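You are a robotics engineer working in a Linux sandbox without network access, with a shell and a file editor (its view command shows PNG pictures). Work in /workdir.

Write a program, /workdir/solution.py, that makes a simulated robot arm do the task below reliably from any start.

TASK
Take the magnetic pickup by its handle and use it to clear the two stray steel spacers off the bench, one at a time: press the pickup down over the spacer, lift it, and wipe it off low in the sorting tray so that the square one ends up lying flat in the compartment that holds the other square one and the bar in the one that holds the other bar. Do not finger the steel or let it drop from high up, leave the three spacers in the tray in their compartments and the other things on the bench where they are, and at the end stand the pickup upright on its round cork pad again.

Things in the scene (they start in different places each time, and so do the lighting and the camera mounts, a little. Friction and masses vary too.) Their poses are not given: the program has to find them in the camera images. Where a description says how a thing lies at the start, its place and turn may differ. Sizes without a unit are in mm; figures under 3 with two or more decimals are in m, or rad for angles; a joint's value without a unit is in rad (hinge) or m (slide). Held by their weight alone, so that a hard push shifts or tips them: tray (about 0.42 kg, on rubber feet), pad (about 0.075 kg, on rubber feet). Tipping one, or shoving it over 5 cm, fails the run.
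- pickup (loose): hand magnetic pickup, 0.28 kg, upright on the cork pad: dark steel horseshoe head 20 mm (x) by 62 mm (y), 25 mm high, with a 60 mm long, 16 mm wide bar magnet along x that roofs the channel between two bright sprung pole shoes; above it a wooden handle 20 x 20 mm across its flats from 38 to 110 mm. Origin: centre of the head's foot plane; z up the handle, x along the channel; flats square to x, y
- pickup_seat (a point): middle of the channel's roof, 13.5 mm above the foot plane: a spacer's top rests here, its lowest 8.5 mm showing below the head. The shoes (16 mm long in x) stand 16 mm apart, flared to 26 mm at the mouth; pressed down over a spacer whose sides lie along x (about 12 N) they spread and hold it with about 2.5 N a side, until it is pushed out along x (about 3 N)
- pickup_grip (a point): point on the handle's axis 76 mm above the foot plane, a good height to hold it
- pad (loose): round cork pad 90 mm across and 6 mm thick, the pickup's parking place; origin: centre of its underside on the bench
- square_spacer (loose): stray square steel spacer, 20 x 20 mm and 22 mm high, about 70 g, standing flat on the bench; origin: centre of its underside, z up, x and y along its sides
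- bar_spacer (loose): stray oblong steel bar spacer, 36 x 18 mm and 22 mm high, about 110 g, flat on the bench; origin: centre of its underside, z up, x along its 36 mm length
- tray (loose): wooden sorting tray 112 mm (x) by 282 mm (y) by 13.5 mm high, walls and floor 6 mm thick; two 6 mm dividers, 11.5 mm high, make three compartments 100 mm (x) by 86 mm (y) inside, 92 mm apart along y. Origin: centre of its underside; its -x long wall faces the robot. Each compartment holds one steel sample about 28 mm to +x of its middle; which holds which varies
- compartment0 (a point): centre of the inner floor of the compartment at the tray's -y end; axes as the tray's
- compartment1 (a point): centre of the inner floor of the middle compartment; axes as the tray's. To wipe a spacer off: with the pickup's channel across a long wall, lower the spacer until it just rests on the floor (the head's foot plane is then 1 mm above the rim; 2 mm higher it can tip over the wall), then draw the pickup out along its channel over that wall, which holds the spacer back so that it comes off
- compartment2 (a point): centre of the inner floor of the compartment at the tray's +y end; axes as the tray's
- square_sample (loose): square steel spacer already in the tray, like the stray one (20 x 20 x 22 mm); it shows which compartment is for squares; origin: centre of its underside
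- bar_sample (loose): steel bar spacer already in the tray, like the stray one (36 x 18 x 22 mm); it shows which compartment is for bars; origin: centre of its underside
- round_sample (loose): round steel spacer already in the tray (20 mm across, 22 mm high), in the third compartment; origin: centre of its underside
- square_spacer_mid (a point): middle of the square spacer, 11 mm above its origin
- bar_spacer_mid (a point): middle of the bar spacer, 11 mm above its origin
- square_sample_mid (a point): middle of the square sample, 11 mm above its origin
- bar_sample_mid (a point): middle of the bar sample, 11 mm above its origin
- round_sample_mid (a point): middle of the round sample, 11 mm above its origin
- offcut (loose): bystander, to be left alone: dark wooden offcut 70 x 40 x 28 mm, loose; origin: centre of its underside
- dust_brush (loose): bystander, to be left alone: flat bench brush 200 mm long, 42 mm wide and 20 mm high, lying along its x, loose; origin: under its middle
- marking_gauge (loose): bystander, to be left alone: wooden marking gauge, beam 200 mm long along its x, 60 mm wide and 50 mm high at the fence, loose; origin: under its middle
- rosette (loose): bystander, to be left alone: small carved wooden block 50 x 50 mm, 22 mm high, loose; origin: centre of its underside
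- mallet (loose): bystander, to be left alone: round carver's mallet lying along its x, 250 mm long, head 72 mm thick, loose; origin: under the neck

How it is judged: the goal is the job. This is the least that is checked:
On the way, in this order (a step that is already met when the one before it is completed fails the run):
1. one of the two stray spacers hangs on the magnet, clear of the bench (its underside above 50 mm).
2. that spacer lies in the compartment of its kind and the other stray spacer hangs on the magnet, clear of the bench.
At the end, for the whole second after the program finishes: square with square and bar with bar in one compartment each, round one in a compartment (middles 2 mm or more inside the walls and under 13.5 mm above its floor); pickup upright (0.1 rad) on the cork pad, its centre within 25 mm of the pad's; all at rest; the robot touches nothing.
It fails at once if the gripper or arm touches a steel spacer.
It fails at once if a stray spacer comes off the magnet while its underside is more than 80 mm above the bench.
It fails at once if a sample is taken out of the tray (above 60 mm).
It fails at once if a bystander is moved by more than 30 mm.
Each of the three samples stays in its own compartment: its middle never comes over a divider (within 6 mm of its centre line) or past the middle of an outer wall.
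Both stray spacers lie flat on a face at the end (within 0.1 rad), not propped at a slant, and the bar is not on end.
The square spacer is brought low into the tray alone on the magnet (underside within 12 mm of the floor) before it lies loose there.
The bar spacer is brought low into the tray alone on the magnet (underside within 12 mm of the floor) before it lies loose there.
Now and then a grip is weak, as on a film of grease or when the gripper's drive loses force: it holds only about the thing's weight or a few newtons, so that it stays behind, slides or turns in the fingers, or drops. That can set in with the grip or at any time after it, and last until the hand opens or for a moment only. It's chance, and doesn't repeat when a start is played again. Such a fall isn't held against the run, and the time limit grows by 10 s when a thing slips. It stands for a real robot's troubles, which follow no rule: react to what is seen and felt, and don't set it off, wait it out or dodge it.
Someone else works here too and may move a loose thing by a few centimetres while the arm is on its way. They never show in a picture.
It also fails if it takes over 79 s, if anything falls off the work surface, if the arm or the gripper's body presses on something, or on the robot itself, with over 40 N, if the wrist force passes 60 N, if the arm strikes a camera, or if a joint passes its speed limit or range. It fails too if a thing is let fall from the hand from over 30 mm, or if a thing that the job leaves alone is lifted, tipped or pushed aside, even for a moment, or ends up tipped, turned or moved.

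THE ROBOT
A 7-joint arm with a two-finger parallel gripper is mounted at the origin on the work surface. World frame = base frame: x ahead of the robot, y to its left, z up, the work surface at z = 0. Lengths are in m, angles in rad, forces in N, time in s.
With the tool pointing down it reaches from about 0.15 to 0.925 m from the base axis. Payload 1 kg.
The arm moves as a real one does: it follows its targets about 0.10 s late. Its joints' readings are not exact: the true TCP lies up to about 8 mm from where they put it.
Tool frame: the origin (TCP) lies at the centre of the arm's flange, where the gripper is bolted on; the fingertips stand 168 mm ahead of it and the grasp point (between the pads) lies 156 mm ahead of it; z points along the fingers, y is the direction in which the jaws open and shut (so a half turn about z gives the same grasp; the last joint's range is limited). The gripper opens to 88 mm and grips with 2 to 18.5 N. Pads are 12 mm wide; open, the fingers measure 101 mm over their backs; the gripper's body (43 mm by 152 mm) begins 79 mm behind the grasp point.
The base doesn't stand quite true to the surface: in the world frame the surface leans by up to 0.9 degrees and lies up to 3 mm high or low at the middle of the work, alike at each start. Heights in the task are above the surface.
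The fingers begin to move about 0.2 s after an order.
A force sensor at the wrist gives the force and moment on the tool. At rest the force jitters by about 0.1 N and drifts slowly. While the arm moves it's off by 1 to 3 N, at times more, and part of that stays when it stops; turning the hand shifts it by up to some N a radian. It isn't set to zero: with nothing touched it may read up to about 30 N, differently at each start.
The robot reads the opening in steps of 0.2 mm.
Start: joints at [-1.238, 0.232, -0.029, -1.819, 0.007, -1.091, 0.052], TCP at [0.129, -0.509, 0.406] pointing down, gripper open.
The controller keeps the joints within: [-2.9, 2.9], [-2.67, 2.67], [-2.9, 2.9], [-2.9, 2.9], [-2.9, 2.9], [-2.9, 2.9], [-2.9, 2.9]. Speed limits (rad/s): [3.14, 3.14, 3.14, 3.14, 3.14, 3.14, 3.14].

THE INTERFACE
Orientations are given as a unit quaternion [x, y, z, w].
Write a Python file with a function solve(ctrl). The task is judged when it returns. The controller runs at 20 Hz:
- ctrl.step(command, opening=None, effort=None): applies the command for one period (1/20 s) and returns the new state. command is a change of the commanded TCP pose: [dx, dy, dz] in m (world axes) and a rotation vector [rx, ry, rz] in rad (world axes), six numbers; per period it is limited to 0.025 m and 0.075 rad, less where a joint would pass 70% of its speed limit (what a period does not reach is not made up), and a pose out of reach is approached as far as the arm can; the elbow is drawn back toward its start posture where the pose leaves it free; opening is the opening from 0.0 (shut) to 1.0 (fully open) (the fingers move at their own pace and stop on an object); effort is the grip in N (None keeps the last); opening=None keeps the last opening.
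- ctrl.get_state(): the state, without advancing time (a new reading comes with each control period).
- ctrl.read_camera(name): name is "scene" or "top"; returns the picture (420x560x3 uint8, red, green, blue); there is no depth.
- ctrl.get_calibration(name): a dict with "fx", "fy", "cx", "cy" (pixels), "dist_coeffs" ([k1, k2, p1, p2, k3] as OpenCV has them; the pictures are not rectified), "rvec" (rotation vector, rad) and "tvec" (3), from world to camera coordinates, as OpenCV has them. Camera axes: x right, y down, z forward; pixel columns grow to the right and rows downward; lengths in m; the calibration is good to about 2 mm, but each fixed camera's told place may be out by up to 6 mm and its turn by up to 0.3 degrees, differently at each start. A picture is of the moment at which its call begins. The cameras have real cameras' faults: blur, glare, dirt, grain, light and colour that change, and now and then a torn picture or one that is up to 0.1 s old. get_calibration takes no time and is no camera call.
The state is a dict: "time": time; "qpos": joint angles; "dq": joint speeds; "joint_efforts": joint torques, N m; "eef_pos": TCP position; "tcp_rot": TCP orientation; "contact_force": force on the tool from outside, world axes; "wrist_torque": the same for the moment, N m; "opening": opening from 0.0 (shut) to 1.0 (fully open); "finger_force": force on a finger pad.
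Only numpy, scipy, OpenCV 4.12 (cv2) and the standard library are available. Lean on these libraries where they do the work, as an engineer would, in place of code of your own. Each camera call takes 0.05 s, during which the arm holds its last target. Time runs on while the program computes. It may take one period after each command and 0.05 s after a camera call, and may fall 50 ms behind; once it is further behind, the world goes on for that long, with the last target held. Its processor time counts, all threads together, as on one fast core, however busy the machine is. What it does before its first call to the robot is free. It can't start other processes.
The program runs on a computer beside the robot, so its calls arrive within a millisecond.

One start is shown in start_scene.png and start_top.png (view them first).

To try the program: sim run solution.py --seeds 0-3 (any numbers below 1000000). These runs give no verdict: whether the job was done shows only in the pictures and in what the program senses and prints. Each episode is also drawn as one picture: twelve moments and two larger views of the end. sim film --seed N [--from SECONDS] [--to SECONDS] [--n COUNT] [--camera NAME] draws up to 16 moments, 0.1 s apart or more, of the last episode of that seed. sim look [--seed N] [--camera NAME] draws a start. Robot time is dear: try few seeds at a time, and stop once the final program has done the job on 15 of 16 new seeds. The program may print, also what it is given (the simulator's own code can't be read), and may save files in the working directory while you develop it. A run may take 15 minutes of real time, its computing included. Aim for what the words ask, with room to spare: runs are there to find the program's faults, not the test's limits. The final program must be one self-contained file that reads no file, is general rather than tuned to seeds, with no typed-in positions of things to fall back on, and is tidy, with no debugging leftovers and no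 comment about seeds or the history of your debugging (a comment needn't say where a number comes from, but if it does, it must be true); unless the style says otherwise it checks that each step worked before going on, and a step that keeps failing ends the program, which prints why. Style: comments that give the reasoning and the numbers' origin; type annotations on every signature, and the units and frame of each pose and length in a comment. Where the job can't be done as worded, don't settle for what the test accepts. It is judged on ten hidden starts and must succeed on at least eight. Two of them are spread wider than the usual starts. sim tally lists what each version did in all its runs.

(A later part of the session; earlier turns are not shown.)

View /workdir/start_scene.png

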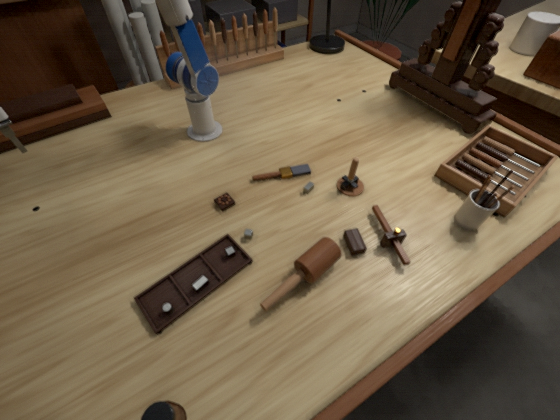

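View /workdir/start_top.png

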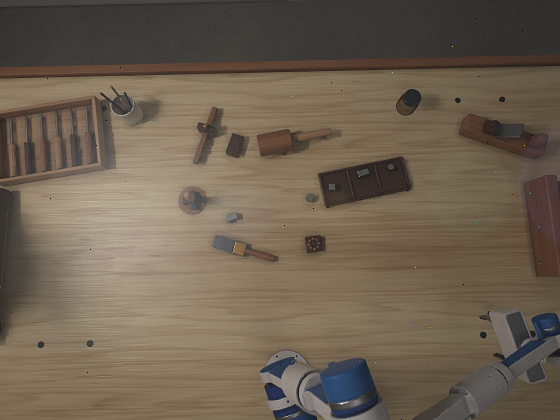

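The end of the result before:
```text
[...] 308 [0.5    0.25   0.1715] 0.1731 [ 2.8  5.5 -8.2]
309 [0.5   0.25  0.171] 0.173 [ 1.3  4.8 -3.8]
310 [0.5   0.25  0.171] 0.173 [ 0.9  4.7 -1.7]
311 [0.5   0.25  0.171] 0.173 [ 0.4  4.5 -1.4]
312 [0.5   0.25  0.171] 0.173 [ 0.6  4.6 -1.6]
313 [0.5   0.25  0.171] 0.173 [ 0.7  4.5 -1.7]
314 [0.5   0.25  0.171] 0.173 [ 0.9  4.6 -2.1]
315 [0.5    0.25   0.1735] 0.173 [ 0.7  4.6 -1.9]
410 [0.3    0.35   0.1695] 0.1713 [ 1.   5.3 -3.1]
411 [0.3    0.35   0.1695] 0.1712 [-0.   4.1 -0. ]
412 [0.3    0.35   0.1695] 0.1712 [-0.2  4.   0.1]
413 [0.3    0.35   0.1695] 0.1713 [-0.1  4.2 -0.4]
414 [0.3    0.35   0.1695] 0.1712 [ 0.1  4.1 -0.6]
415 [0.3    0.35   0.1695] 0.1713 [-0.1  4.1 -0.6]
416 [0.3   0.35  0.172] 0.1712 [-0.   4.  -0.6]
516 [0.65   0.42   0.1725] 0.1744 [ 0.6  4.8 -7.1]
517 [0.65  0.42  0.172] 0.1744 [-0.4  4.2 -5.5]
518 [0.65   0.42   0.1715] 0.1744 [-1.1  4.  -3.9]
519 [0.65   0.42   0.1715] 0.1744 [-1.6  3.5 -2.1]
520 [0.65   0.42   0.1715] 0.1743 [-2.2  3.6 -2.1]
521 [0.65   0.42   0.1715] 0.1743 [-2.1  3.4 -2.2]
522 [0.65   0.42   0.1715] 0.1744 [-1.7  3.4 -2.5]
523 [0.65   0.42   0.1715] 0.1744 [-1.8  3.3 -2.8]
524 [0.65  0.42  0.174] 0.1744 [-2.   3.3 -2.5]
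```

```bash
cd /workdir; cat > v7.py <<'E'
import pickle,glob,cv2,numpy as np,sys
rows=[]
for f in ['c3_874']+['l%d'%s for s in (103,104,115,116,123,134)]:
    d=pickle.load(open(f'data/{f}.pkl','rb')); r=[]
    for n in('top','scene'):
        c=d['cal'][n]; X,Y=np.meshgrid(np.arange(.85,.2,-.0025),np.arange(.6,-.5,-.0025),indexing='ij')
        P=np.stack([X,Y,0*X+.02],-1).reshape(-1,3)
        K=np.array([[c['fx'],0,c['cx']],[0,c['fy'],c['cy']],[0,0,1]])
        uv=cv2.projectPoints(P,c['rvec'],c['tvec'],K,c['dist_coeffs'])[0].reshape(*X.shape,2).astype(np.float32)
        im=cv2.remap(np.mean(d['img'][n],0).astype(np.uint8),uv,None,cv2.INTER_LINEAR)
        b=cv2.medianBlur(im,91).astype(np.float32)
        L=np.log((cv2.GaussianBlur(im.astype(np.float32),(0,0),1)+8)/(b+8))
        F=np.stack([128+(L[...,0]-L[...,1])*500,128+L.mean(2)*150,128+(L[...,2]-(L[...,0]+L[...,1])/2)*400],-1)
        r+=[im,np.clip(F,0,255).astype(np.uint8)]
    rows.append(np.hstack(r))
cv2.imwrite('pics/all.png',np.vstack(rows)[...,::-1])
E
python3 v7.py
```

View /workdir/pics/all.png

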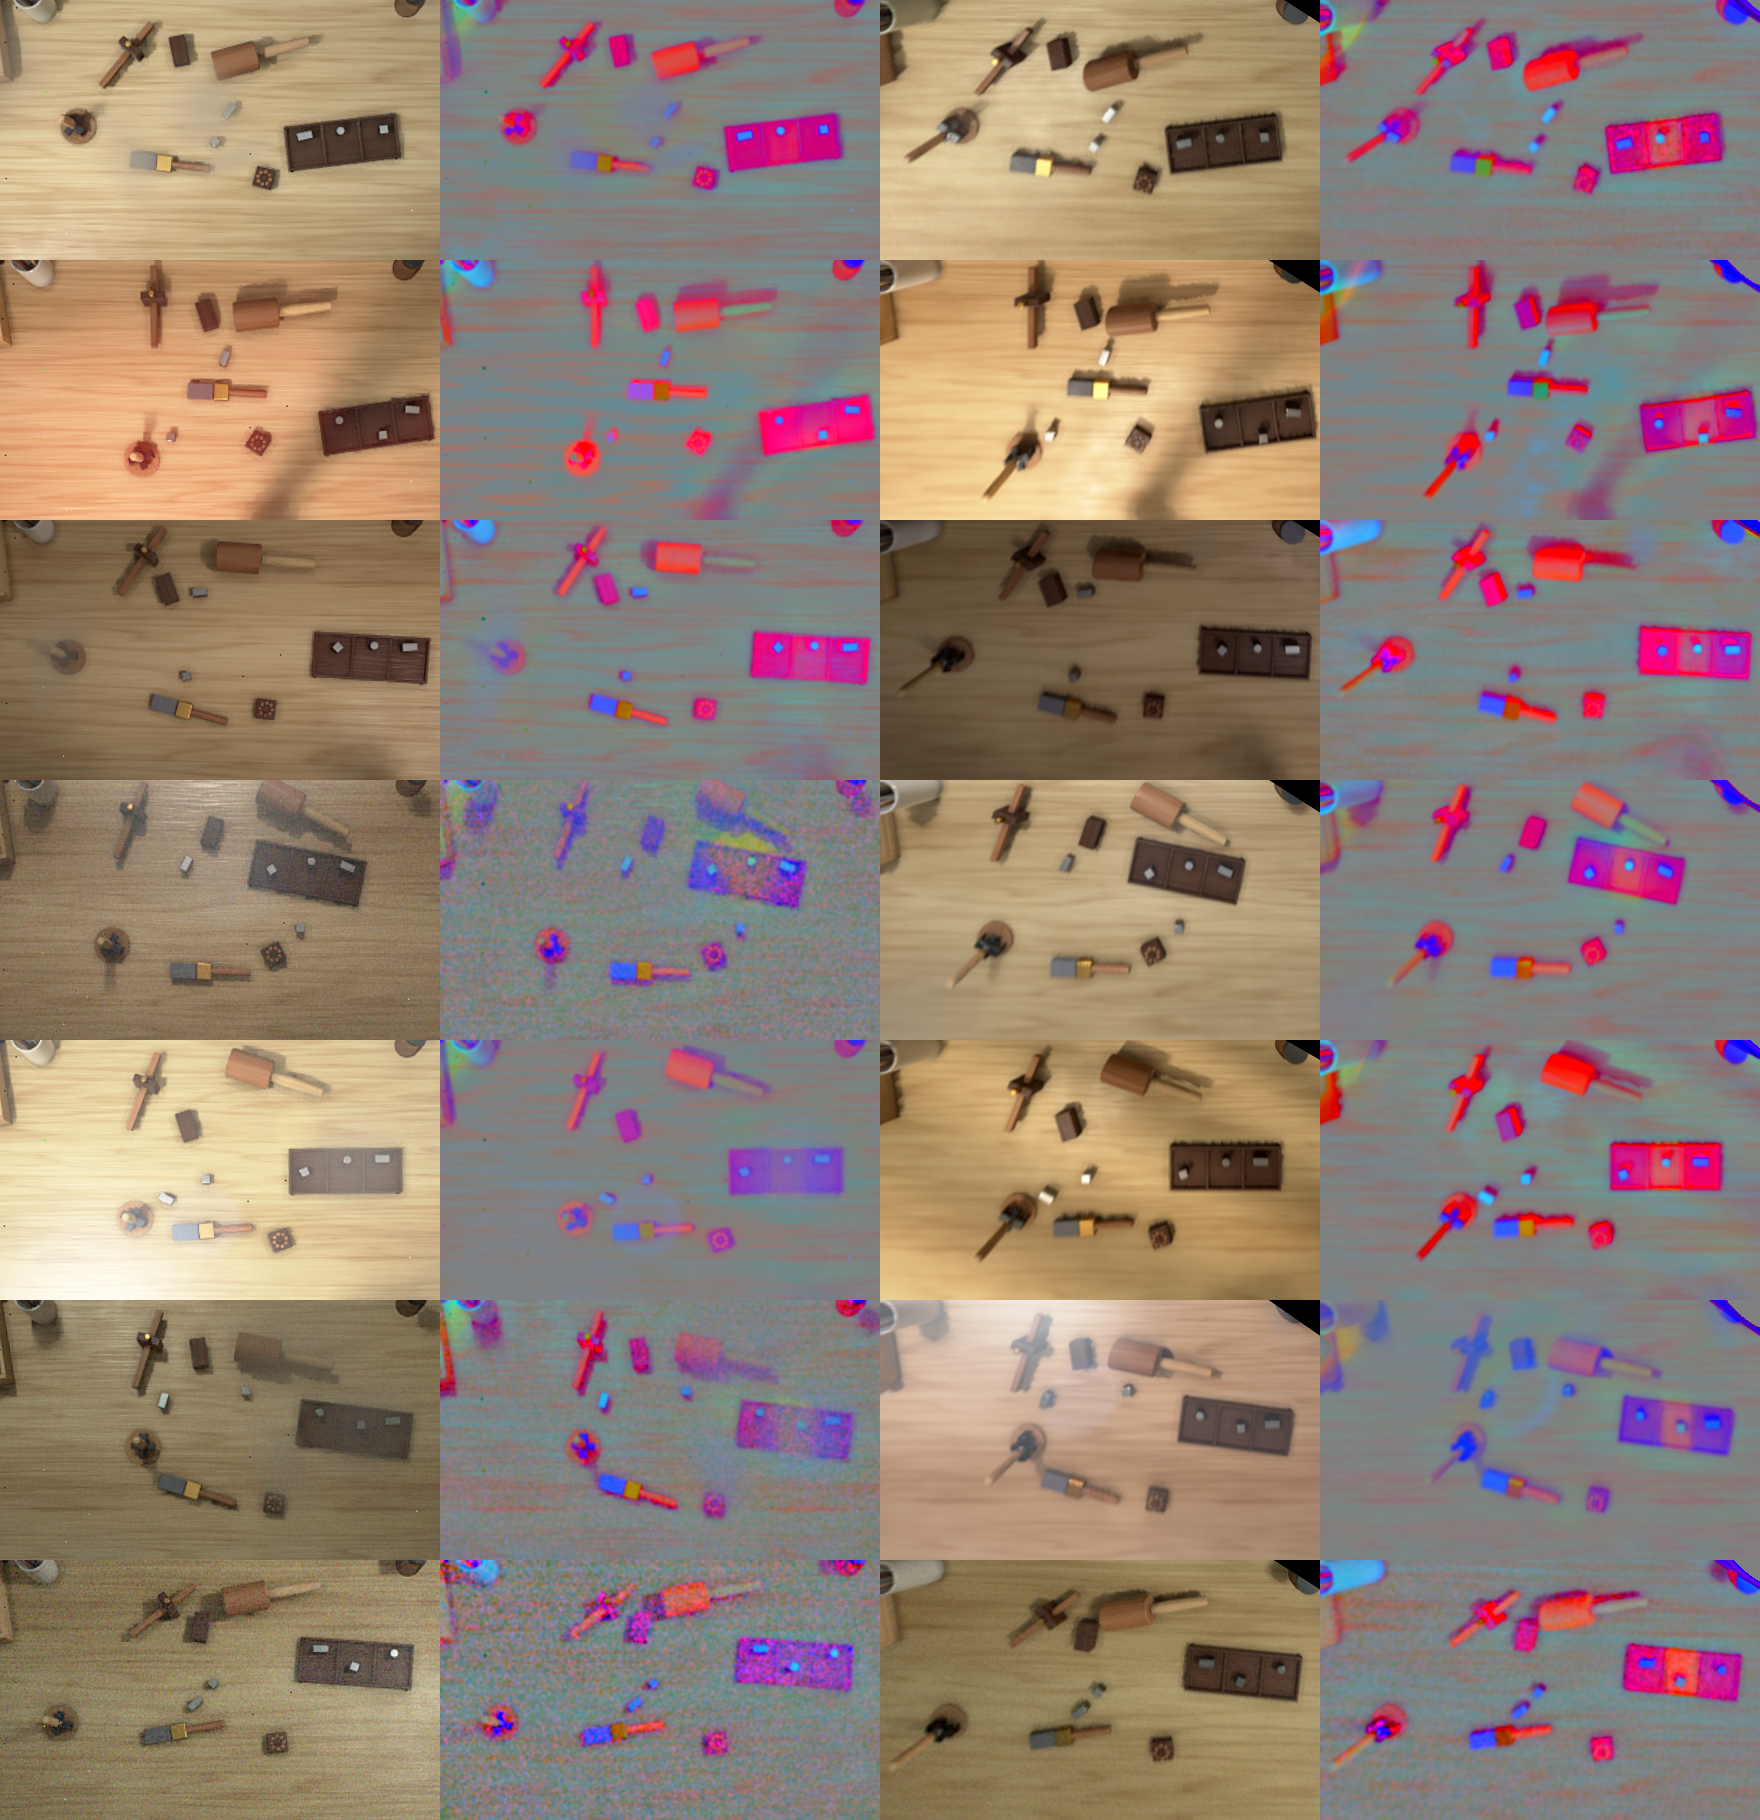

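```bash
cd /workdir; mkdir -p src; cat > src/a_vision.py <<'E'
from __future__ import annotations

from dataclasses import dataclass, field
from typing import Any, Callable, Sequence

import cv2
import numpy as np
from scipy.optimize import least_squares
from scipy.spatial.transform import Rotation

Array = np.ndarray
cv2.setNumThreads(1)  # processor time of all threads is charged, so threads gain nothing

# ---------------------------------------------------------------- dimensions (m, from the task)
TIP = 0.168  # flange to fingertips
STROKE = 0.088  # full opening
SPACER_H = 0.022
SPACER_SIZE = {"square": (0.020, 0.020), "bar": (0.036, 0.018)}  # along, across the channel
SEAT = 0.0135  # channel roof above the pickup's foot plane
PAD_H = 0.006
FLOOR = 0.006  # tray floor above the bench
PITCH = 0.092  # compartment spacing along the tray's y
INNER = np.array([0.050, 0.043])  # half size of a compartment, tray x and y


def bench_z(x: Any, y: Any) -> Any:
    """World z (m) that the arm reads for the bench top at world x, y (m)."""
    return 0.0021 + 0.0095 * x - 0.0043 * y


def rot2(angle: float) -> Array:
    """Plane rotation by `angle` (rad)."""
    c, s = np.cos(angle), np.sin(angle)
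    return np.array([[c, -s], [s, c]])


def heading(angle: float) -> Array:
    """Unit vector in the plane at `angle` (rad) from x."""
    return np.array([np.cos(angle), np.sin(angle)])


def wrap(angle: float, period: float = 2 * np.pi) -> float:
    """`angle` (rad) brought within half a `period` (rad) of zero."""
    return (angle + period / 2) % period - period / 2


# ---------------------------------------------------------------- cameras
class Camera:
    """A fixed camera: its told calibration and a correction found during the run."""

    def __init__(self, calib: dict) -> None:
        self.focal = np.array([calib["fx"], calib["fy"]])
        self.middle = np.array([calib["cx"], calib["cy"]])
        self.radial = np.asarray(calib["dist_coeffs"])[[0, 1, 4]]  # p1, p2 are told as zero
        self.told_rot = cv2.Rodrigues(np.asarray(calib["rvec"], float))[0]
        self.told_eye = -self.told_rot.T @ np.asarray(calib["tvec"], float)
        self.blur = 0.8  # px, sigma; measured on the tray's edges at the first look
        self.correct(np.zeros(6))

    def correct(self, fix: Array) -> None:
        """Set the correction: shift (m, world axes) and turn (rad, camera axes)."""
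        self.eye = self.told_eye + fix[:3]
        self.rot = cv2.Rodrigues(fix[3:])[0] @ self.told_rot

    def project(self, points: Array) -> Array:
        """Pixels of `points` (..., 3; m, bench frame)."""
        world = np.array(points, float)
        world[..., 2] += bench_z(world[..., 0], world[..., 1])
        local = (world - self.eye) @ self.rot.T
        ray = local[..., :2] / local[..., 2:]
        r2 = (ray * ray).sum(-1, keepdims=True)
        k1, k2, k3 = self.radial
        return ray * (1 + r2 * (k1 + r2 * (k2 + r2 * k3))) * self.focal + self.middle

    def locate(self, pixel: Array, near: Array) -> Array:
        """The point at the height of `near` (m, bench frame) that shows at `pixel`."""
        point = np.array(near, float)
        for _ in range(3):
            uv = self.project(point + np.array([[0, 0, 0], [1e-3, 0, 0], [0, 1e-3, 0]]))
            point[:2] += 1e-3 * np.linalg.solve((uv[1:] - uv[0]).T, pixel - uv[0])
        return point


# ---------------------------------------------------------------- shapes
@dataclass
class Prism:
    """Convex upright prism in its owner's frame (m); faces of one `paint` and facing share a colour."""

    outline: Array  # (n, 2), anticlockwise
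    low: float
    high: float
    paint: str
    layer: float | None = None  # drawing order, lowest first; the height of the base if not given

    def __post_init__(self) -> None:
        n = len(self.outline)
        self.corners = np.vstack([np.c_[self.outline, np.full(n, z)] for z in (self.low, self.high)])
        edges = np.roll(self.outline, -1, 0) - self.outline
        self.normals = np.vstack([np.c_[edges[:, 1], -edges[:, 0], np.zeros(n)], [0, 0, 1], [0, 0, -1]])
        self.faces = [[i, (i + 1) % n, (i + 1) % n + n, i + n] for i in range(n)]
        self.faces += [list(range(n, 2 * n)), list(range(n))]
        self.anchors = [face[0] for face in self.faces]
        facing = np.round(np.arctan2(self.normals[:n, 1], self.normals[:n, 0]) / (np.pi / 2) + 0.01) % 4
        self.colours = [f"{self.paint}{int(k)}" for k in facing] + [self.paint + "+", self.paint + "-"]
        if self.layer is None:
            self.layer = self.low


def box(size_x: float, size_y: float, x: float = 0.0, y: float = 0.0) -> Array:
    """Outline of a rectangle (m) centred on x, y."""
    return np.array([[-1, -1], [1, -1], [1, 1], [-1, 1]]) * [size_x / 2, size_y / 2] + [x, y]


def disc(diameter: float, sides: int = 16) -> Array:
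    """Outline of a regular polygon `diameter` (m) across its flats."""
    angle = (np.arange(sides) + 0.5) * 2 * np.pi / sides
    return np.c_[np.cos(angle), np.sin(angle)] * diameter / 2 / np.cos(np.pi / sides)


def chamfered(size_x: float, size_y: float, cut: float) -> Array:
    """Outline of a rectangle (m) with its corners cut by `cut` (m)."""
    return np.array([[sx * (size_x / 2 - cx), sy * (size_y / 2 - cy)]
                     for sx, sy, order in ((1, -1, 1), (1, 1, -1), (-1, 1, 1), (-1, -1, -1))
                     for cx, cy in ((cut, 0), (0, cut))[::order]])


STEEL = {kind: [Prism(box(*size), 0, SPACER_H, "steel")] for kind, size in SPACER_SIZE.items()}
STEEL["round"] = [Prism(disc(0.020), 0, SPACER_H, "steel")]
PAD = [Prism(disc(0.090, 24), 0, PAD_H, "cork")]
TRAY = ([Prism(box(0.112, 0.282), 0, FLOOR, "floor")]
        + [Prism(box(0.100, 0.006, 0, s * PITCH / 2), FLOOR, 0.0115, "wall") for s in (-1, 1)]
        + [Prism(box(0.100, 0.006, 0, s * 0.138), FLOOR, 0.0135, "wall") for s in (-1, 1)]
        + [Prism(box(0.006, 0.282, s * 0.053, 0), FLOOR, 0.0135, "wall") for s in (-1, 1)])


def pickup_shape(leg: float = 0.013, mtop: float = 0.025, fer: float = 0.018, top: float = 0.110, cut: float = 0.004, mlow: float = SEAT, hw: float = 0.020) -> list[Prism]:
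    return ([Prism(box(0.020, 0.031 - leg, 0, s * (0.031 + leg) / 2), 0, SEAT, "head") for s in (-1, 1)]
            + [Prism(box(0.020, 0.062), SEAT, 0.025, "head")]
            + [Prism(box(0.020, 0.016, s * 0.020, 0), mlow, mtop, "head", SEAT) for s in (-1, 1)]
            + [Prism(disc(fer, 8), 0.025, 0.038, "ferrule"),
               Prism(chamfered(hw, hw, cut), 0.038, top, "handle")])


PICKUP = pickup_shape()
Body = tuple[list[Prism], Array, Array]  # shape, its rotation (3x3) and its origin (m, bench frame)


def upright(shape: list[Prism], xy: Sequence[float], height: float, yaw: float) -> Body:
    """`shape` standing at `xy` and `height` (m, bench frame), turned by `yaw` (rad)."""
    rot = np.eye(3)
    rot[:2, :2] = rot2(yaw)
    return shape, rot, np.array([xy[0], xy[1], height])


def corners_of(bodies: Sequence[Body]) -> Array:
    """All corners (m, bench frame) of `bodies`."""
    return np.vstack([prism.corners @ rot.T + origin for shape, rot, origin in bodies for prism in shape])


# ---------------------------------------------------------------- fitting shapes to pictures
class Patch:
    """The pixels of one picture round some bodies, and the means to compare a drawing with them.

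    Colours are split into brightness and two tints at right angles to the backdrop's colour.
    Shadows and wood grain change the brightness but hardly the tints, so tints count for more.
    """

    def __init__(self, camera: Camera, picture: Array, bodies: Sequence[Body], margin: float,
                 hidden: Sequence[Body] = (), backdrop: Array | None = None, fine: int = 6) -> None:
        """`margin` (px) is kept round `bodies`; what `hidden` covers is left out; `backdrop` is an
        earlier picture of what lies behind; drawings are made `fine` times finer than the pixels."""
        self.camera, self.fine = camera, fine
        uv = camera.project(corners_of(bodies))
        limit = np.array(picture.shape[1::-1])
        self.corner = np.clip(np.floor(uv.min(0) - margin - 1), 0, limit - 4).astype(int)
        far = np.clip(np.ceil(uv.max(0) + margin + 2), self.corner + 4, limit).astype(int)
        window = np.s_[self.corner[1]:far[1], self.corner[0]:far[0]]
        self.size = picture[window].shape[:2]
        away = self.distance_from(bodies)
        self.mask = away <= margin
        if hidden:
            self.mask &= self.distance_from(hidden) > 2.0
        self.usable = self.mask.sum() > 0.4 * (away <= margin).sum()
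        if not self.usable:
            self.mask = away <= margin
        pixels = picture[window][self.mask].astype(float)
        outside = picture[window][(away > 0.6 * margin)].astype(float)
        ground = np.median(outside, 0)
        axes = np.linalg.qr(np.c_[ground, [0, 0, 1], [1, 0, 0]])[0]
        axes *= np.sign(np.diag(axes.T @ np.c_[ground, [0, 0, 1], [1, 0, 0]]))
        # Allowed misfit: the grain of the picture, plus a share of the contrast for what a
        # flat-coloured drawing cannot show.
        grain = 1.05 * np.median(np.abs(np.diff(picture[window] @ axes, axis=1)), (0, 1))
        contrast = np.percentile(np.abs((pixels - ground) @ axes), 92, axis=0)
        level = np.linalg.norm(ground)
        self.noise = np.sqrt(grain ** 2 + (0.12 * contrast) ** 2 + (level * np.array([0.04, 0.006, 0.006])) ** 2)
        self.data = pixels @ axes / self.noise
        rows, cols = np.nonzero(self.mask)
        terms = [np.ones(len(rows)), cols / self.size[1] - 0.5, rows / self.size[0] - 0.5]
        if backdrop is not None:
            behind = backdrop[window][self.mask] @ axes / level
            terms += list(((behind - behind.mean(0)) * [3, 10, 10]).T)
        self.ground_terms = np.array(terms).T
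        self.cell = (np.arange(self.size[0] * fine)[:, None] // fine * self.size[1]
                     + np.arange(self.size[1] * fine) // fine)

    def distance_from(self, bodies: Sequence[Body]) -> Array:
        """Distance (px) of each pixel from the outline of `bodies`."""
        free = np.ones(self.size, np.uint8)
        for shape, rot, origin in bodies:
            for prism in shape:
                uv = self.camera.project(prism.corners @ rot.T + origin) - self.corner
                cv2.fillConvexPoly(free, cv2.convexHull(np.round(uv * 16).astype(np.int32)), 0, shift=4)
        return np.minimum(cv2.distanceTransform(free, cv2.DIST_L2, 3), 1e3)

    def draw(self, bodies: Sequence[Body], shift: Array, colours: dict[str, int]) -> Array:
        """Share of each pixel that each colour (0: the backdrop) covers, with `bodies` moved by `shift` (px)."""
        eye = self.camera.eye
        uv = self.camera.project(corners_of(bodies)) + shift - self.corner
        uv = np.round(((uv + 0.5) * self.fine - 0.5) * 16).astype(np.int32)
        parts, start = [], 0
        for shape, rot, origin in bodies:
            local_eye = (eye - origin) @ rot
            for prism in shape:
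                to_eye = local_eye - prism.corners
                seen = (to_eye[prism.anchors] * prism.normals).sum(1) > 0
                order = round(origin[2] + prism.layer * rot[2, 2], 3), -np.linalg.norm(to_eye.sum(0)) / len(to_eye)
                parts.append((order, start, prism, seen))
                start += len(prism.corners)
        canvas = np.zeros(self.cell.shape, np.uint8)
        for _, start, prism, seen in sorted(parts, key=lambda part: part[0]):
            for k in np.flatnonzero(seen):
                cv2.fillConvexPoly(canvas, uv[start:][prism.faces[k]], colours[prism.colours[k]], shift=4)
        count = len(colours) + 1
        share = np.bincount((self.cell * count + canvas).ravel(), minlength=self.mask.size * count)
        share = share.reshape(*self.size, count).astype(np.float32) / self.fine ** 2
        return cv2.GaussianBlur(share, (0, 0), self.camera.blur, borderType=cv2.BORDER_REPLICATE)

    def paint(self, design: Array) -> tuple[Array, Array, Array, float]:
        """Best colours for the `design` columns; returns them, the misfit, its weights and its cost."""
        weight = np.ones_like(self.data)
        for _ in range(3):
            weighted = design.T * weight.T[:, None, :]
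            normal = weighted @ design + 0.003 * np.eye(design.shape[1])
            colour = np.linalg.solve(normal, weighted @ self.data.T[:, :, None])[..., 0].T
            misfit = self.data - design @ colour
            # Cauchy loss, so that shadows, glints and dead pixels pull little.
            excess = 1 + misfit ** 2 / 4
            weight = 1 / excess
        return colour, misfit, weight, 4 * float(np.log(excess).sum())

    def blank_cost(self) -> float:
        """Cost of explaining the patch with no body in it."""
        return self.paint(self.ground_terms)[3]


@dataclass
class Fit:
    """Result of fitting; `shifts` (px), `costs` and `colours` have one entry per patch."""

    params: Array
    shifts: Array
    costs: Array
    spreads: Array  # px, standard error of each shift
    colours: list[dict[str, Array]]

    @property
    def cost(self) -> float:
        return float(self.costs.sum())


def fit(patches: Sequence[Patch], build: Callable[[Array], Sequence[Body]], params: Sequence[float] = (),
        steps: Sequence[float] = (), shifts: Array | None = None, rounds: int = 6) -> Fit:
    """Gauss-Newton fit of the bodies `build(params)` to `patches`.

    The colours of the faces are free. So is a shift of the drawing in each picture, which takes
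    up both the bodies' place and that camera's error. `steps` are the sizes of the finite
    differences, each worth about half a pixel.
    """
    params, steps = np.array(params, float), np.array(steps, float)
    shifts = np.zeros((len(patches), 2)) if shifts is None else np.array(shifts, float)
    names = sorted({c for shape, _, _ in build(params) for prism in shape for c in prism.colours})
    colours = {name: k + 1 for k, name in enumerate(names)}
    n, total = len(params), len(params) + shifts.size
    best = None
    for _ in range(rounds):
        hessian, gradient, costs, painted = 1e-2 * np.eye(total), np.zeros(total), [], []
        bodies = build(params)
        nudged = [build(params + step) for step in np.diag(steps)]
        for k, patch in enumerate(patches):
            share = patch.draw(bodies, shifts[k], colours)
            cover = share[patch.mask]
            used = np.flatnonzero(cover[:, 1:].sum(0) > 0.05) + 1
            design = np.c_[cover[:, used], cover[:, :1] * patch.ground_terms]
            colour, misfit, weight, cost = patch.paint(design)
            faces, ground = colour[:len(used)], patch.ground_terms @ colour[len(used):]
            changes = [patch.draw(other, shifts[k], colours) - share for other in nudged]
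            changes += [-np.gradient(share[..., used], axis=axis) for axis in (1, 0)]
            changes = np.array([c[patch.mask][:, used] if i < n else c[patch.mask] for i, c in enumerate(changes)])
            jacobian = changes @ faces - changes.sum(2, keepdims=True) * ground
            index = np.r_[:n, n + 2 * k, n + 2 * k + 1]
            for channel in range(3):  # eliminate the colours, which follow any change of pose
                both = np.c_[jacobian[..., channel].T, design]
                weighted = both.T * weight[:, channel]
                normal = weighted @ both
                cross, own = normal[:n + 2, n + 2:], normal[n + 2:, n + 2:] + 0.003 * np.eye(design.shape[1])
                hessian[np.ix_(index, index)] += normal[:n + 2, :n + 2] - cross @ np.linalg.solve(own, cross.T)
                gradient[index] += weighted[:n + 2] @ misfit[:, channel]
            costs.append(cost)
            painted.append({names[u - 1]: (c - ground.mean(0)) * patch.noise for u, c in zip(used, faces)})
        covariance = np.linalg.inv(hessian)
        if best is None or sum(costs) < best.cost:
            spreads = np.sqrt(np.diag(covariance)[n:].reshape(-1, 2).max(1))
            best = Fit(params, shifts, np.array(costs), spreads, painted)
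        move = np.clip(1.2 * covariance @ gradient, -1.5, 1.5)  # reweighting alone falls short
        if np.abs(move).max() < 0.04:
            break
        params, shifts = params + move[:n] * steps, shifts + move[n:].reshape(-1, 2)
    return best


# ---------------------------------------------------------------- finding things on the bench
CELL = 0.0025  # m, grid of the bench maps, a little finer than either camera
MAP_X = np.arange(0.15, 0.88, CELL)  # m, bench frame: the part of the bench the arm can work on
MAP_Y = np.arange(-0.60, 0.62, CELL)
MAP_XY = np.stack(np.meshgrid(MAP_X, MAP_Y, indexing="ij"), -1)


def rectify(camera: Camera, picture: Array, height: float) -> Array:
    """`picture` resampled on the map grid, in the plane `height` (m) above the bench."""
    uv = camera.project(np.dstack([MAP_XY, np.full(MAP_XY.shape[:2], height)])).astype(np.float32)
    return cv2.remap(picture, uv, None, cv2.INTER_LINEAR, borderMode=cv2.BORDER_REPLICATE)


def tint_maps(camera: Camera, picture: Array, height: float) -> Array:
    """Maps of how much darker, redder and bluer than the bare bench round it each cell is (log ratios)."""
    flat = rectify(camera, picture, height)
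    small = cv2.resize(flat, None, fx=0.25, fy=0.25, interpolation=cv2.INTER_AREA).astype(np.uint8)
    bare = cv2.resize(cv2.medianBlur(small, 31), flat.shape[1::-1]).astype(np.float32)  # 0.3 m window
    ratio = np.log((cv2.GaussianBlur(flat, (0, 0), 0.8) + 8) / (bare + 8))
    r, g, b = np.moveaxis(ratio, 2, 0)
    return np.array([-(r + g + b) / 3, r - g, b - (r + g) / 2])


def peaks(score: Array, count: int, apart: float) -> list[Array]:
    """Places (m, bench frame) of the `count` highest peaks of a map, at least `apart` (m) from each other."""
    score, found = score.copy(), []
    for _ in range(count):
        row, col = np.unravel_index(score.argmax(), score.shape)
        found.append(MAP_XY[row, col])
        cv2.circle(score, (int(col), int(row)), int(apart / CELL), float(score.min()), -1)
    return found


def ring_means(image: Array, radius: float, spot: float, count: int = 8) -> Array:
    """For each cell, the means of `image` in `count` spots (sigma `spot`, m) at `radius` (m) round it."""
    smooth = cv2.GaussianBlur(image, (0, 0), spot / CELL)
    offsets = [np.round(heading(2 * np.pi * k / count) * radius / CELL).astype(int) for k in range(count)]
    return np.array([np.roll(smooth, offset, (0, 1)) for offset in offsets])


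def spot_tray(dark: Array) -> tuple[Array, float]:
    """Rough place (m) and yaw (rad) of the one big dark rectangle in a darkness map."""
    small = np.clip(dark, 0, 0.6)[::2, ::2]
    along = np.stack(np.meshgrid(*[np.arange(-34, 35) * 2 * CELL] * 2, indexing="ij"), -1)
    best = (-np.inf, np.zeros(2), 0.0)
    for yaw in np.radians(np.arange(-60, 61, 5)):  # its -x wall faces the robot
        outside = (np.abs(along @ rot2(yaw)) - [0.056, 0.141]).max(-1)
        inner, rim = outside < 0, (outside > 0) & (outside < 0.02)
        score = cv2.filter2D(small, -1, (inner / inner.sum() - 0.7 * rim / rim.sum()).astype(np.float32))
        if score.max() > best[0]:
            row, col = np.unravel_index(score.argmax(), score.shape)
            best = (score.max(), MAP_XY[2 * row, 2 * col], yaw)
    return best[1], best[2]


def pad_score(tints: Array) -> Array:
    """High where a 90 mm disc is redder or darker than the bench just outside it all the way round."""
    stain = tints[1] * 3 + np.clip(tints[0], -0.1, 0.5) * 0.5
    step = np.sort(ring_means(stain, 0.038, 0.003, 16) - ring_means(stain, 0.053, 0.003, 16), 0)
    return step[2:9].mean(0)  # the weaker half, less the spots that the handle or a neighbour covers


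def steel_score(tints: Array) -> Array:
    """High on spacer-sized spots that are bluer (greyer) than nearly all of their surroundings."""
    grey = tints[2] - 0.5 * tints[1]
    around = np.sort(ring_means(grey, 0.026, 0.004, 12), 0)
    return cv2.GaussianBlur(grey, (0, 0), 0.005 / CELL) - around[-3]
E
cat > t1.py <<'E'
import sys,pickle,glob,time;sys.path.insert(0,'src')
from a_vision import *
out=[]
for f in sorted(glob.glob('data/*.pkl')):
    d=pickle.load(open(f,'rb'));t0=time.process_time();r=[]
    for n in('top','scene'):
        c=Camera(d['cal'][n]);im=np.mean(d['img'][n],0).astype(np.float32)
        T=tint_maps(c,im,.006);xy,yaw=spot_tray(T[0]);ps=pad_score(T);pp=peaks(ps,2,.05)
        T2=tint_maps(c,im,.02);ss=steel_score(T2);ss[(np.abs((MAP_XY-xy)@rot2(yaw))-[.06,.145]).max(-1)<0]=0;ss[np.linalg.norm(MAP_XY-pp[0],axis=-1)<.05]=0
        sp=peaks(ss,4,.03)
        I=rectify(c,im,.02).astype(np.uint8);ix=lambda p:(int((p[1]-MAP_Y[0])/CELL),int((p[0]-MAP_X[0])/CELL))
        cv2.polylines(I,[np.array([ix(xy+rot2(yaw)@q) for q in box(.112,.282)])],True,(0,255,0))
        for k,p in enumerate(pp):cv2.circle(I,ix(p),20,[(255,0,0),(120,0,120)][k])
        for k,p in enumerate(sp):cv2.circle(I,ix(p),10,[(0,0,255),(0,0,255),(255,255,255),(255,255,255)][k])
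        I=cv2.resize(I[::-1,::-1],None,fx=.62,fy=.62,interpolation=cv2.INTER_AREA);cv2.putText(I,f[5:9],(3,175),0,.5,(255,255,255));out.append(I)
        r.append(([round(float(ps[ix(p)[::-1]]),2) for p in pp],[round(float(ss[ix(p)[::-1]]),2) for p in sp]))
    print(f[5:9],r,round(time.process_time()-t0,2))
out+=[out[0]*0]*2
cv2.imwrite('pics/all.png',np.vstack([np.hstack(out[i:i+6]) for i in range(0,48,6)])[...,::-1])
cv2.imwrite('pics/all2.png',np.vstack([np.hstack(out[i:i+6]) for i in range(48,90,6)])[...,::-1])
E
export OPENBLAS_NUM_THREADS=1; python3 t1.py
```

View /workdir/pics/all.png

View /workdir/pics/all2.png

```text
c0_8 [([0.59, 0.32], [0.34, 0.32, 0.29, 0.23]), ([0.77, 0.46], [0.51, 0.39, 0.23, 0.31])] 0.45
c1_8 [([0.65, 0.38], [0.31, 0.3, 0.24, 0.2]), ([0.43, 0.33], [0.3, 0.22, 0.12, 0.11])] 0.4
c2_8 [([0.41, 0.35], [0.32, 0.25, 0.29, 0.28]), ([0.64, 0.45], [0.5, 0.35, 0.27, 0.31])] 0.44
c3_8 [([0.49, 0.29], [0.16, 0.18, 0.11, 0.15]), ([0.42, 0.37], [0.37, 0.29, 0.29, 0.23])] 0.42
l100 [([0.41, 0.22], [0.33, 0.31, 0.26, 0.28]), ([0.15, 0.18], [0.25, 0.12, 0.14, 0.2])] 0.45
l101 [([0.34, 0.27], [0.3, 0.29, 0.23, 0.23]), ([0.32, 0.29], [0.29, 0.28, 0.18, 0.12])] 0.43
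l102 [([0.35, 0.25], [0.35, 0.3, 0.23, 0.25]), ([0.59, 0.39], [0.21, 0.31, 0.29, 0.2])] 0.42
l103 [([0.68, 0.26], [0.29, 0.26, 0.25, 0.17]), ([0.4, 0.25], [0.34, 0.32, 0.27, 0.19])] 0.42
l104 [([0.35, 0.23], [0.37, 0.3, 0.21, 0.14]), ([0.61, 0.44], [0.36, 0.39, 0.28, 0.24])] 0.42
l105 [([0.56, 0.25], [0.28, 0.24, 0.2, 0.18]), ([0.52, 0.35], [0.24, 0.32, 0.25, 0.21])] 0.42
l106 [([0.38, 0.31], [0.35, 0.31, 0.2, 0.25]), ([0.32, 0.32], [0.4, 0.42, 0.37, 0.25])] 0.42
l107 [([0.44, 0.35], [0.35, 0.34, 0.23, 0.17]), ([0.45, 0.45], [0.34, 0.32, 0.28, 0.2])] 0.42
l108 [([0.25, 0.12], [0.22, 0.23, 0.23, 0.15]), ([0.33, 0.17], [0.34, 0.25, 0.26, 0.17])] 0.42
l109 [([0.4, 0.29], [0.42, 0.36, 0.2, 0.2]), ([0.39, 0.35], [0.42, 0.36, 0.23, 0.17])] 0.41
l110 [([0.51, 0.33], [0.34, 0.3, 0.17, 0.16]), ([0.46, 0.3], [0.35, 0.23, 0.19, 0.17])] 0.42
l111 [([0.57, 0.26], [0.32, 0.3, 0.27, 0.11]), ([0.56, 0.32], [0.44, 0.35, 0.32, 0.21])] 0.41
l112 [([0.51, 0.27], [0.31, 0.28, 0.18, 0.18]), ([0.42, 0.27], [0.16, 0.25, 0.26, 0.24])] 0.43
l113 [([0.43, 0.28], [0.36, 0.3, 0.28, 0.17]), ([0.6, 0.38], [0.3, 0.25, 0.14, 0.19])] 0.43
l114 [([0.38, 0.29], [0.3, 0.3, 0.26, 0.12]), ([0.27, 0.27], [0.28, 0.27, 0.1, 0.1])] 0.41
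l115 [([0.35, 0.16], [0.34, 0.26, 0.17, 0.17]), ([0.3, 0.29], [0.3, 0.29, 0.18, 0.14])] 0.41
l116 [([0.27, 0.25], [0.21, 0.18, 0.2, 0.2]), ([0.48, 0.36], [0.44, 0.32, 0.26, 0.35])] 0.41
l117 [([0.35, 0.2], [0.31, 0.38, 0.34, 0.24]), ([0.33, 0.2], [0.33, 0.27, 0.29, 0.23])] 0.41
l118 [([0.52, 0.33], [0.26, 0.2, 0.19, 0.18]), ([0.5, 0.44], [0.31, 0.25, 0.17, 0.22])] 0.43
l119 [([0.31, 0.13], [0.36, 0.33, 0.28, 0.22]), ([0.27, 0.2], [0.28, 0.19, 0.2, 0.19])] 0.42
l120 [([0.32, 0.21], [0.32, 0.27, 0.25, 0.3]), ([0.37, 0.26], [0.35, 0.34, 0.33, 0.29])] 0.4
l121 [([0.47, 0.24], [0.28, 0.27, 0.28, 0.11]), ([0.48, 0.29], [0.26, 0.24, 0.22, 0.15])] 0.39
l122 [([0.17, 0.14], [0.33, 0.3, 0.12, 0.21]), ([0.2, 0.13], [0.29, 0.23, 0.18, 0.11])] 0.42
l123 [([0.32, 0.12], [0.33, 0.31, 0.27, 0.22]), ([0.15, 0.06], [0.23, 0.22, 0.19, 0.09])] 0.38
l124 [([0.58, 0.36], [0.31, 0.3, 0.27, 0.24]), ([0.4, 0.33], [0.31, 0.31, 0.2, 0.22])] 0.43
l125 [([0.17, 0.11], [0.33, 0.32, 0.25, 0.17]), ([0.35, 0.28], [0.35, 0.31, 0.25, 0.24])] 0.44
l126 [([0.5, 0.31], [0.3, 0.27, 0.2, 0.16]), ([0.51, 0.42], [0.3, 0.24, 0.24, 0.23])] 0.42
l127 [([0.34, 0.15], [0.33, 0.33, 0.22, 0.14]), ([0.35, 0.19], [0.38, 0.33, 0.18, 0.09])] 0.4
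l128 [([0.64, 0.33], [0.32, 0.27, 0.19, 0.13]), ([0.35, 0.22], [0.22, 0.22, 0.17, 0.16])] 0.41
l129 [([0.41, 0.31], [0.35, 0.32, 0.32, 0.22]), ([0.55, 0.39], [0.35, 0.34, 0.32, 0.25])] 0.43
l130 [([0.55, 0.32], [0.34, 0.3, 0.23, 0.12]), ([0.24, 0.1], [0.32, 0.23, 0.15, 0.14])] 0.42
l131 [([0.48, 0.29], [0.38, 0.36, 0.26, 0.27]), ([0.52, 0.39], [0.39, 0.12, 0.3, 0.2])] 0.38
l132 [([0.47, 0.28], [0.34, 0.28, 0.14, 0.19]), ([0.16, 0.15], [0.31, 0.27, 0.21, 0.14])] 0.33
l133 [([0.44, 0.34], [0.33, 0.3, 0.3, 0.17]), ([0.64, 0.39], [0.35, 0.31, 0.25, 0.27])] 0.39
l134 [([0.3, 0.2], [0.31, 0.28, 0.26, 0.25]), ([0.26, 0.22], [0.32, 0.3, 0.28, 0.18])] 0.38
l135 [([0.36, 0.31], [0.34, 0.35, 0.14, 0.22]), ([0.41, 0.33], [0.41, 0.4, 0.4, 0.22])] 0.38
l136 [([0.47, 0.26], [0.29, 0.25, 0.24, 0.18]), ([0.32, 0.31], [0.28, 0.25, 0.2, 0.14])] 0.4
l137 [([0.56, 0.28], [0.3, 0.3, 0.15, 0.16]), ([0.36, 0.27], [0.33, 0.29, 0.18, 0.18])] 0.39
l138 [([0.51, 0.3], [0.33, 0.31, 0.32, 0.11]), ([0.34, 0.29], [0.35, 0.29, 0.25, 0.22])] 0.37
l139 [([0.37, 0.23], [0.26, 0.27, 0.13, 0.2]), ([0.42, 0.25], [0.32, 0.28, 0.26, 0.23])] 0.38
```

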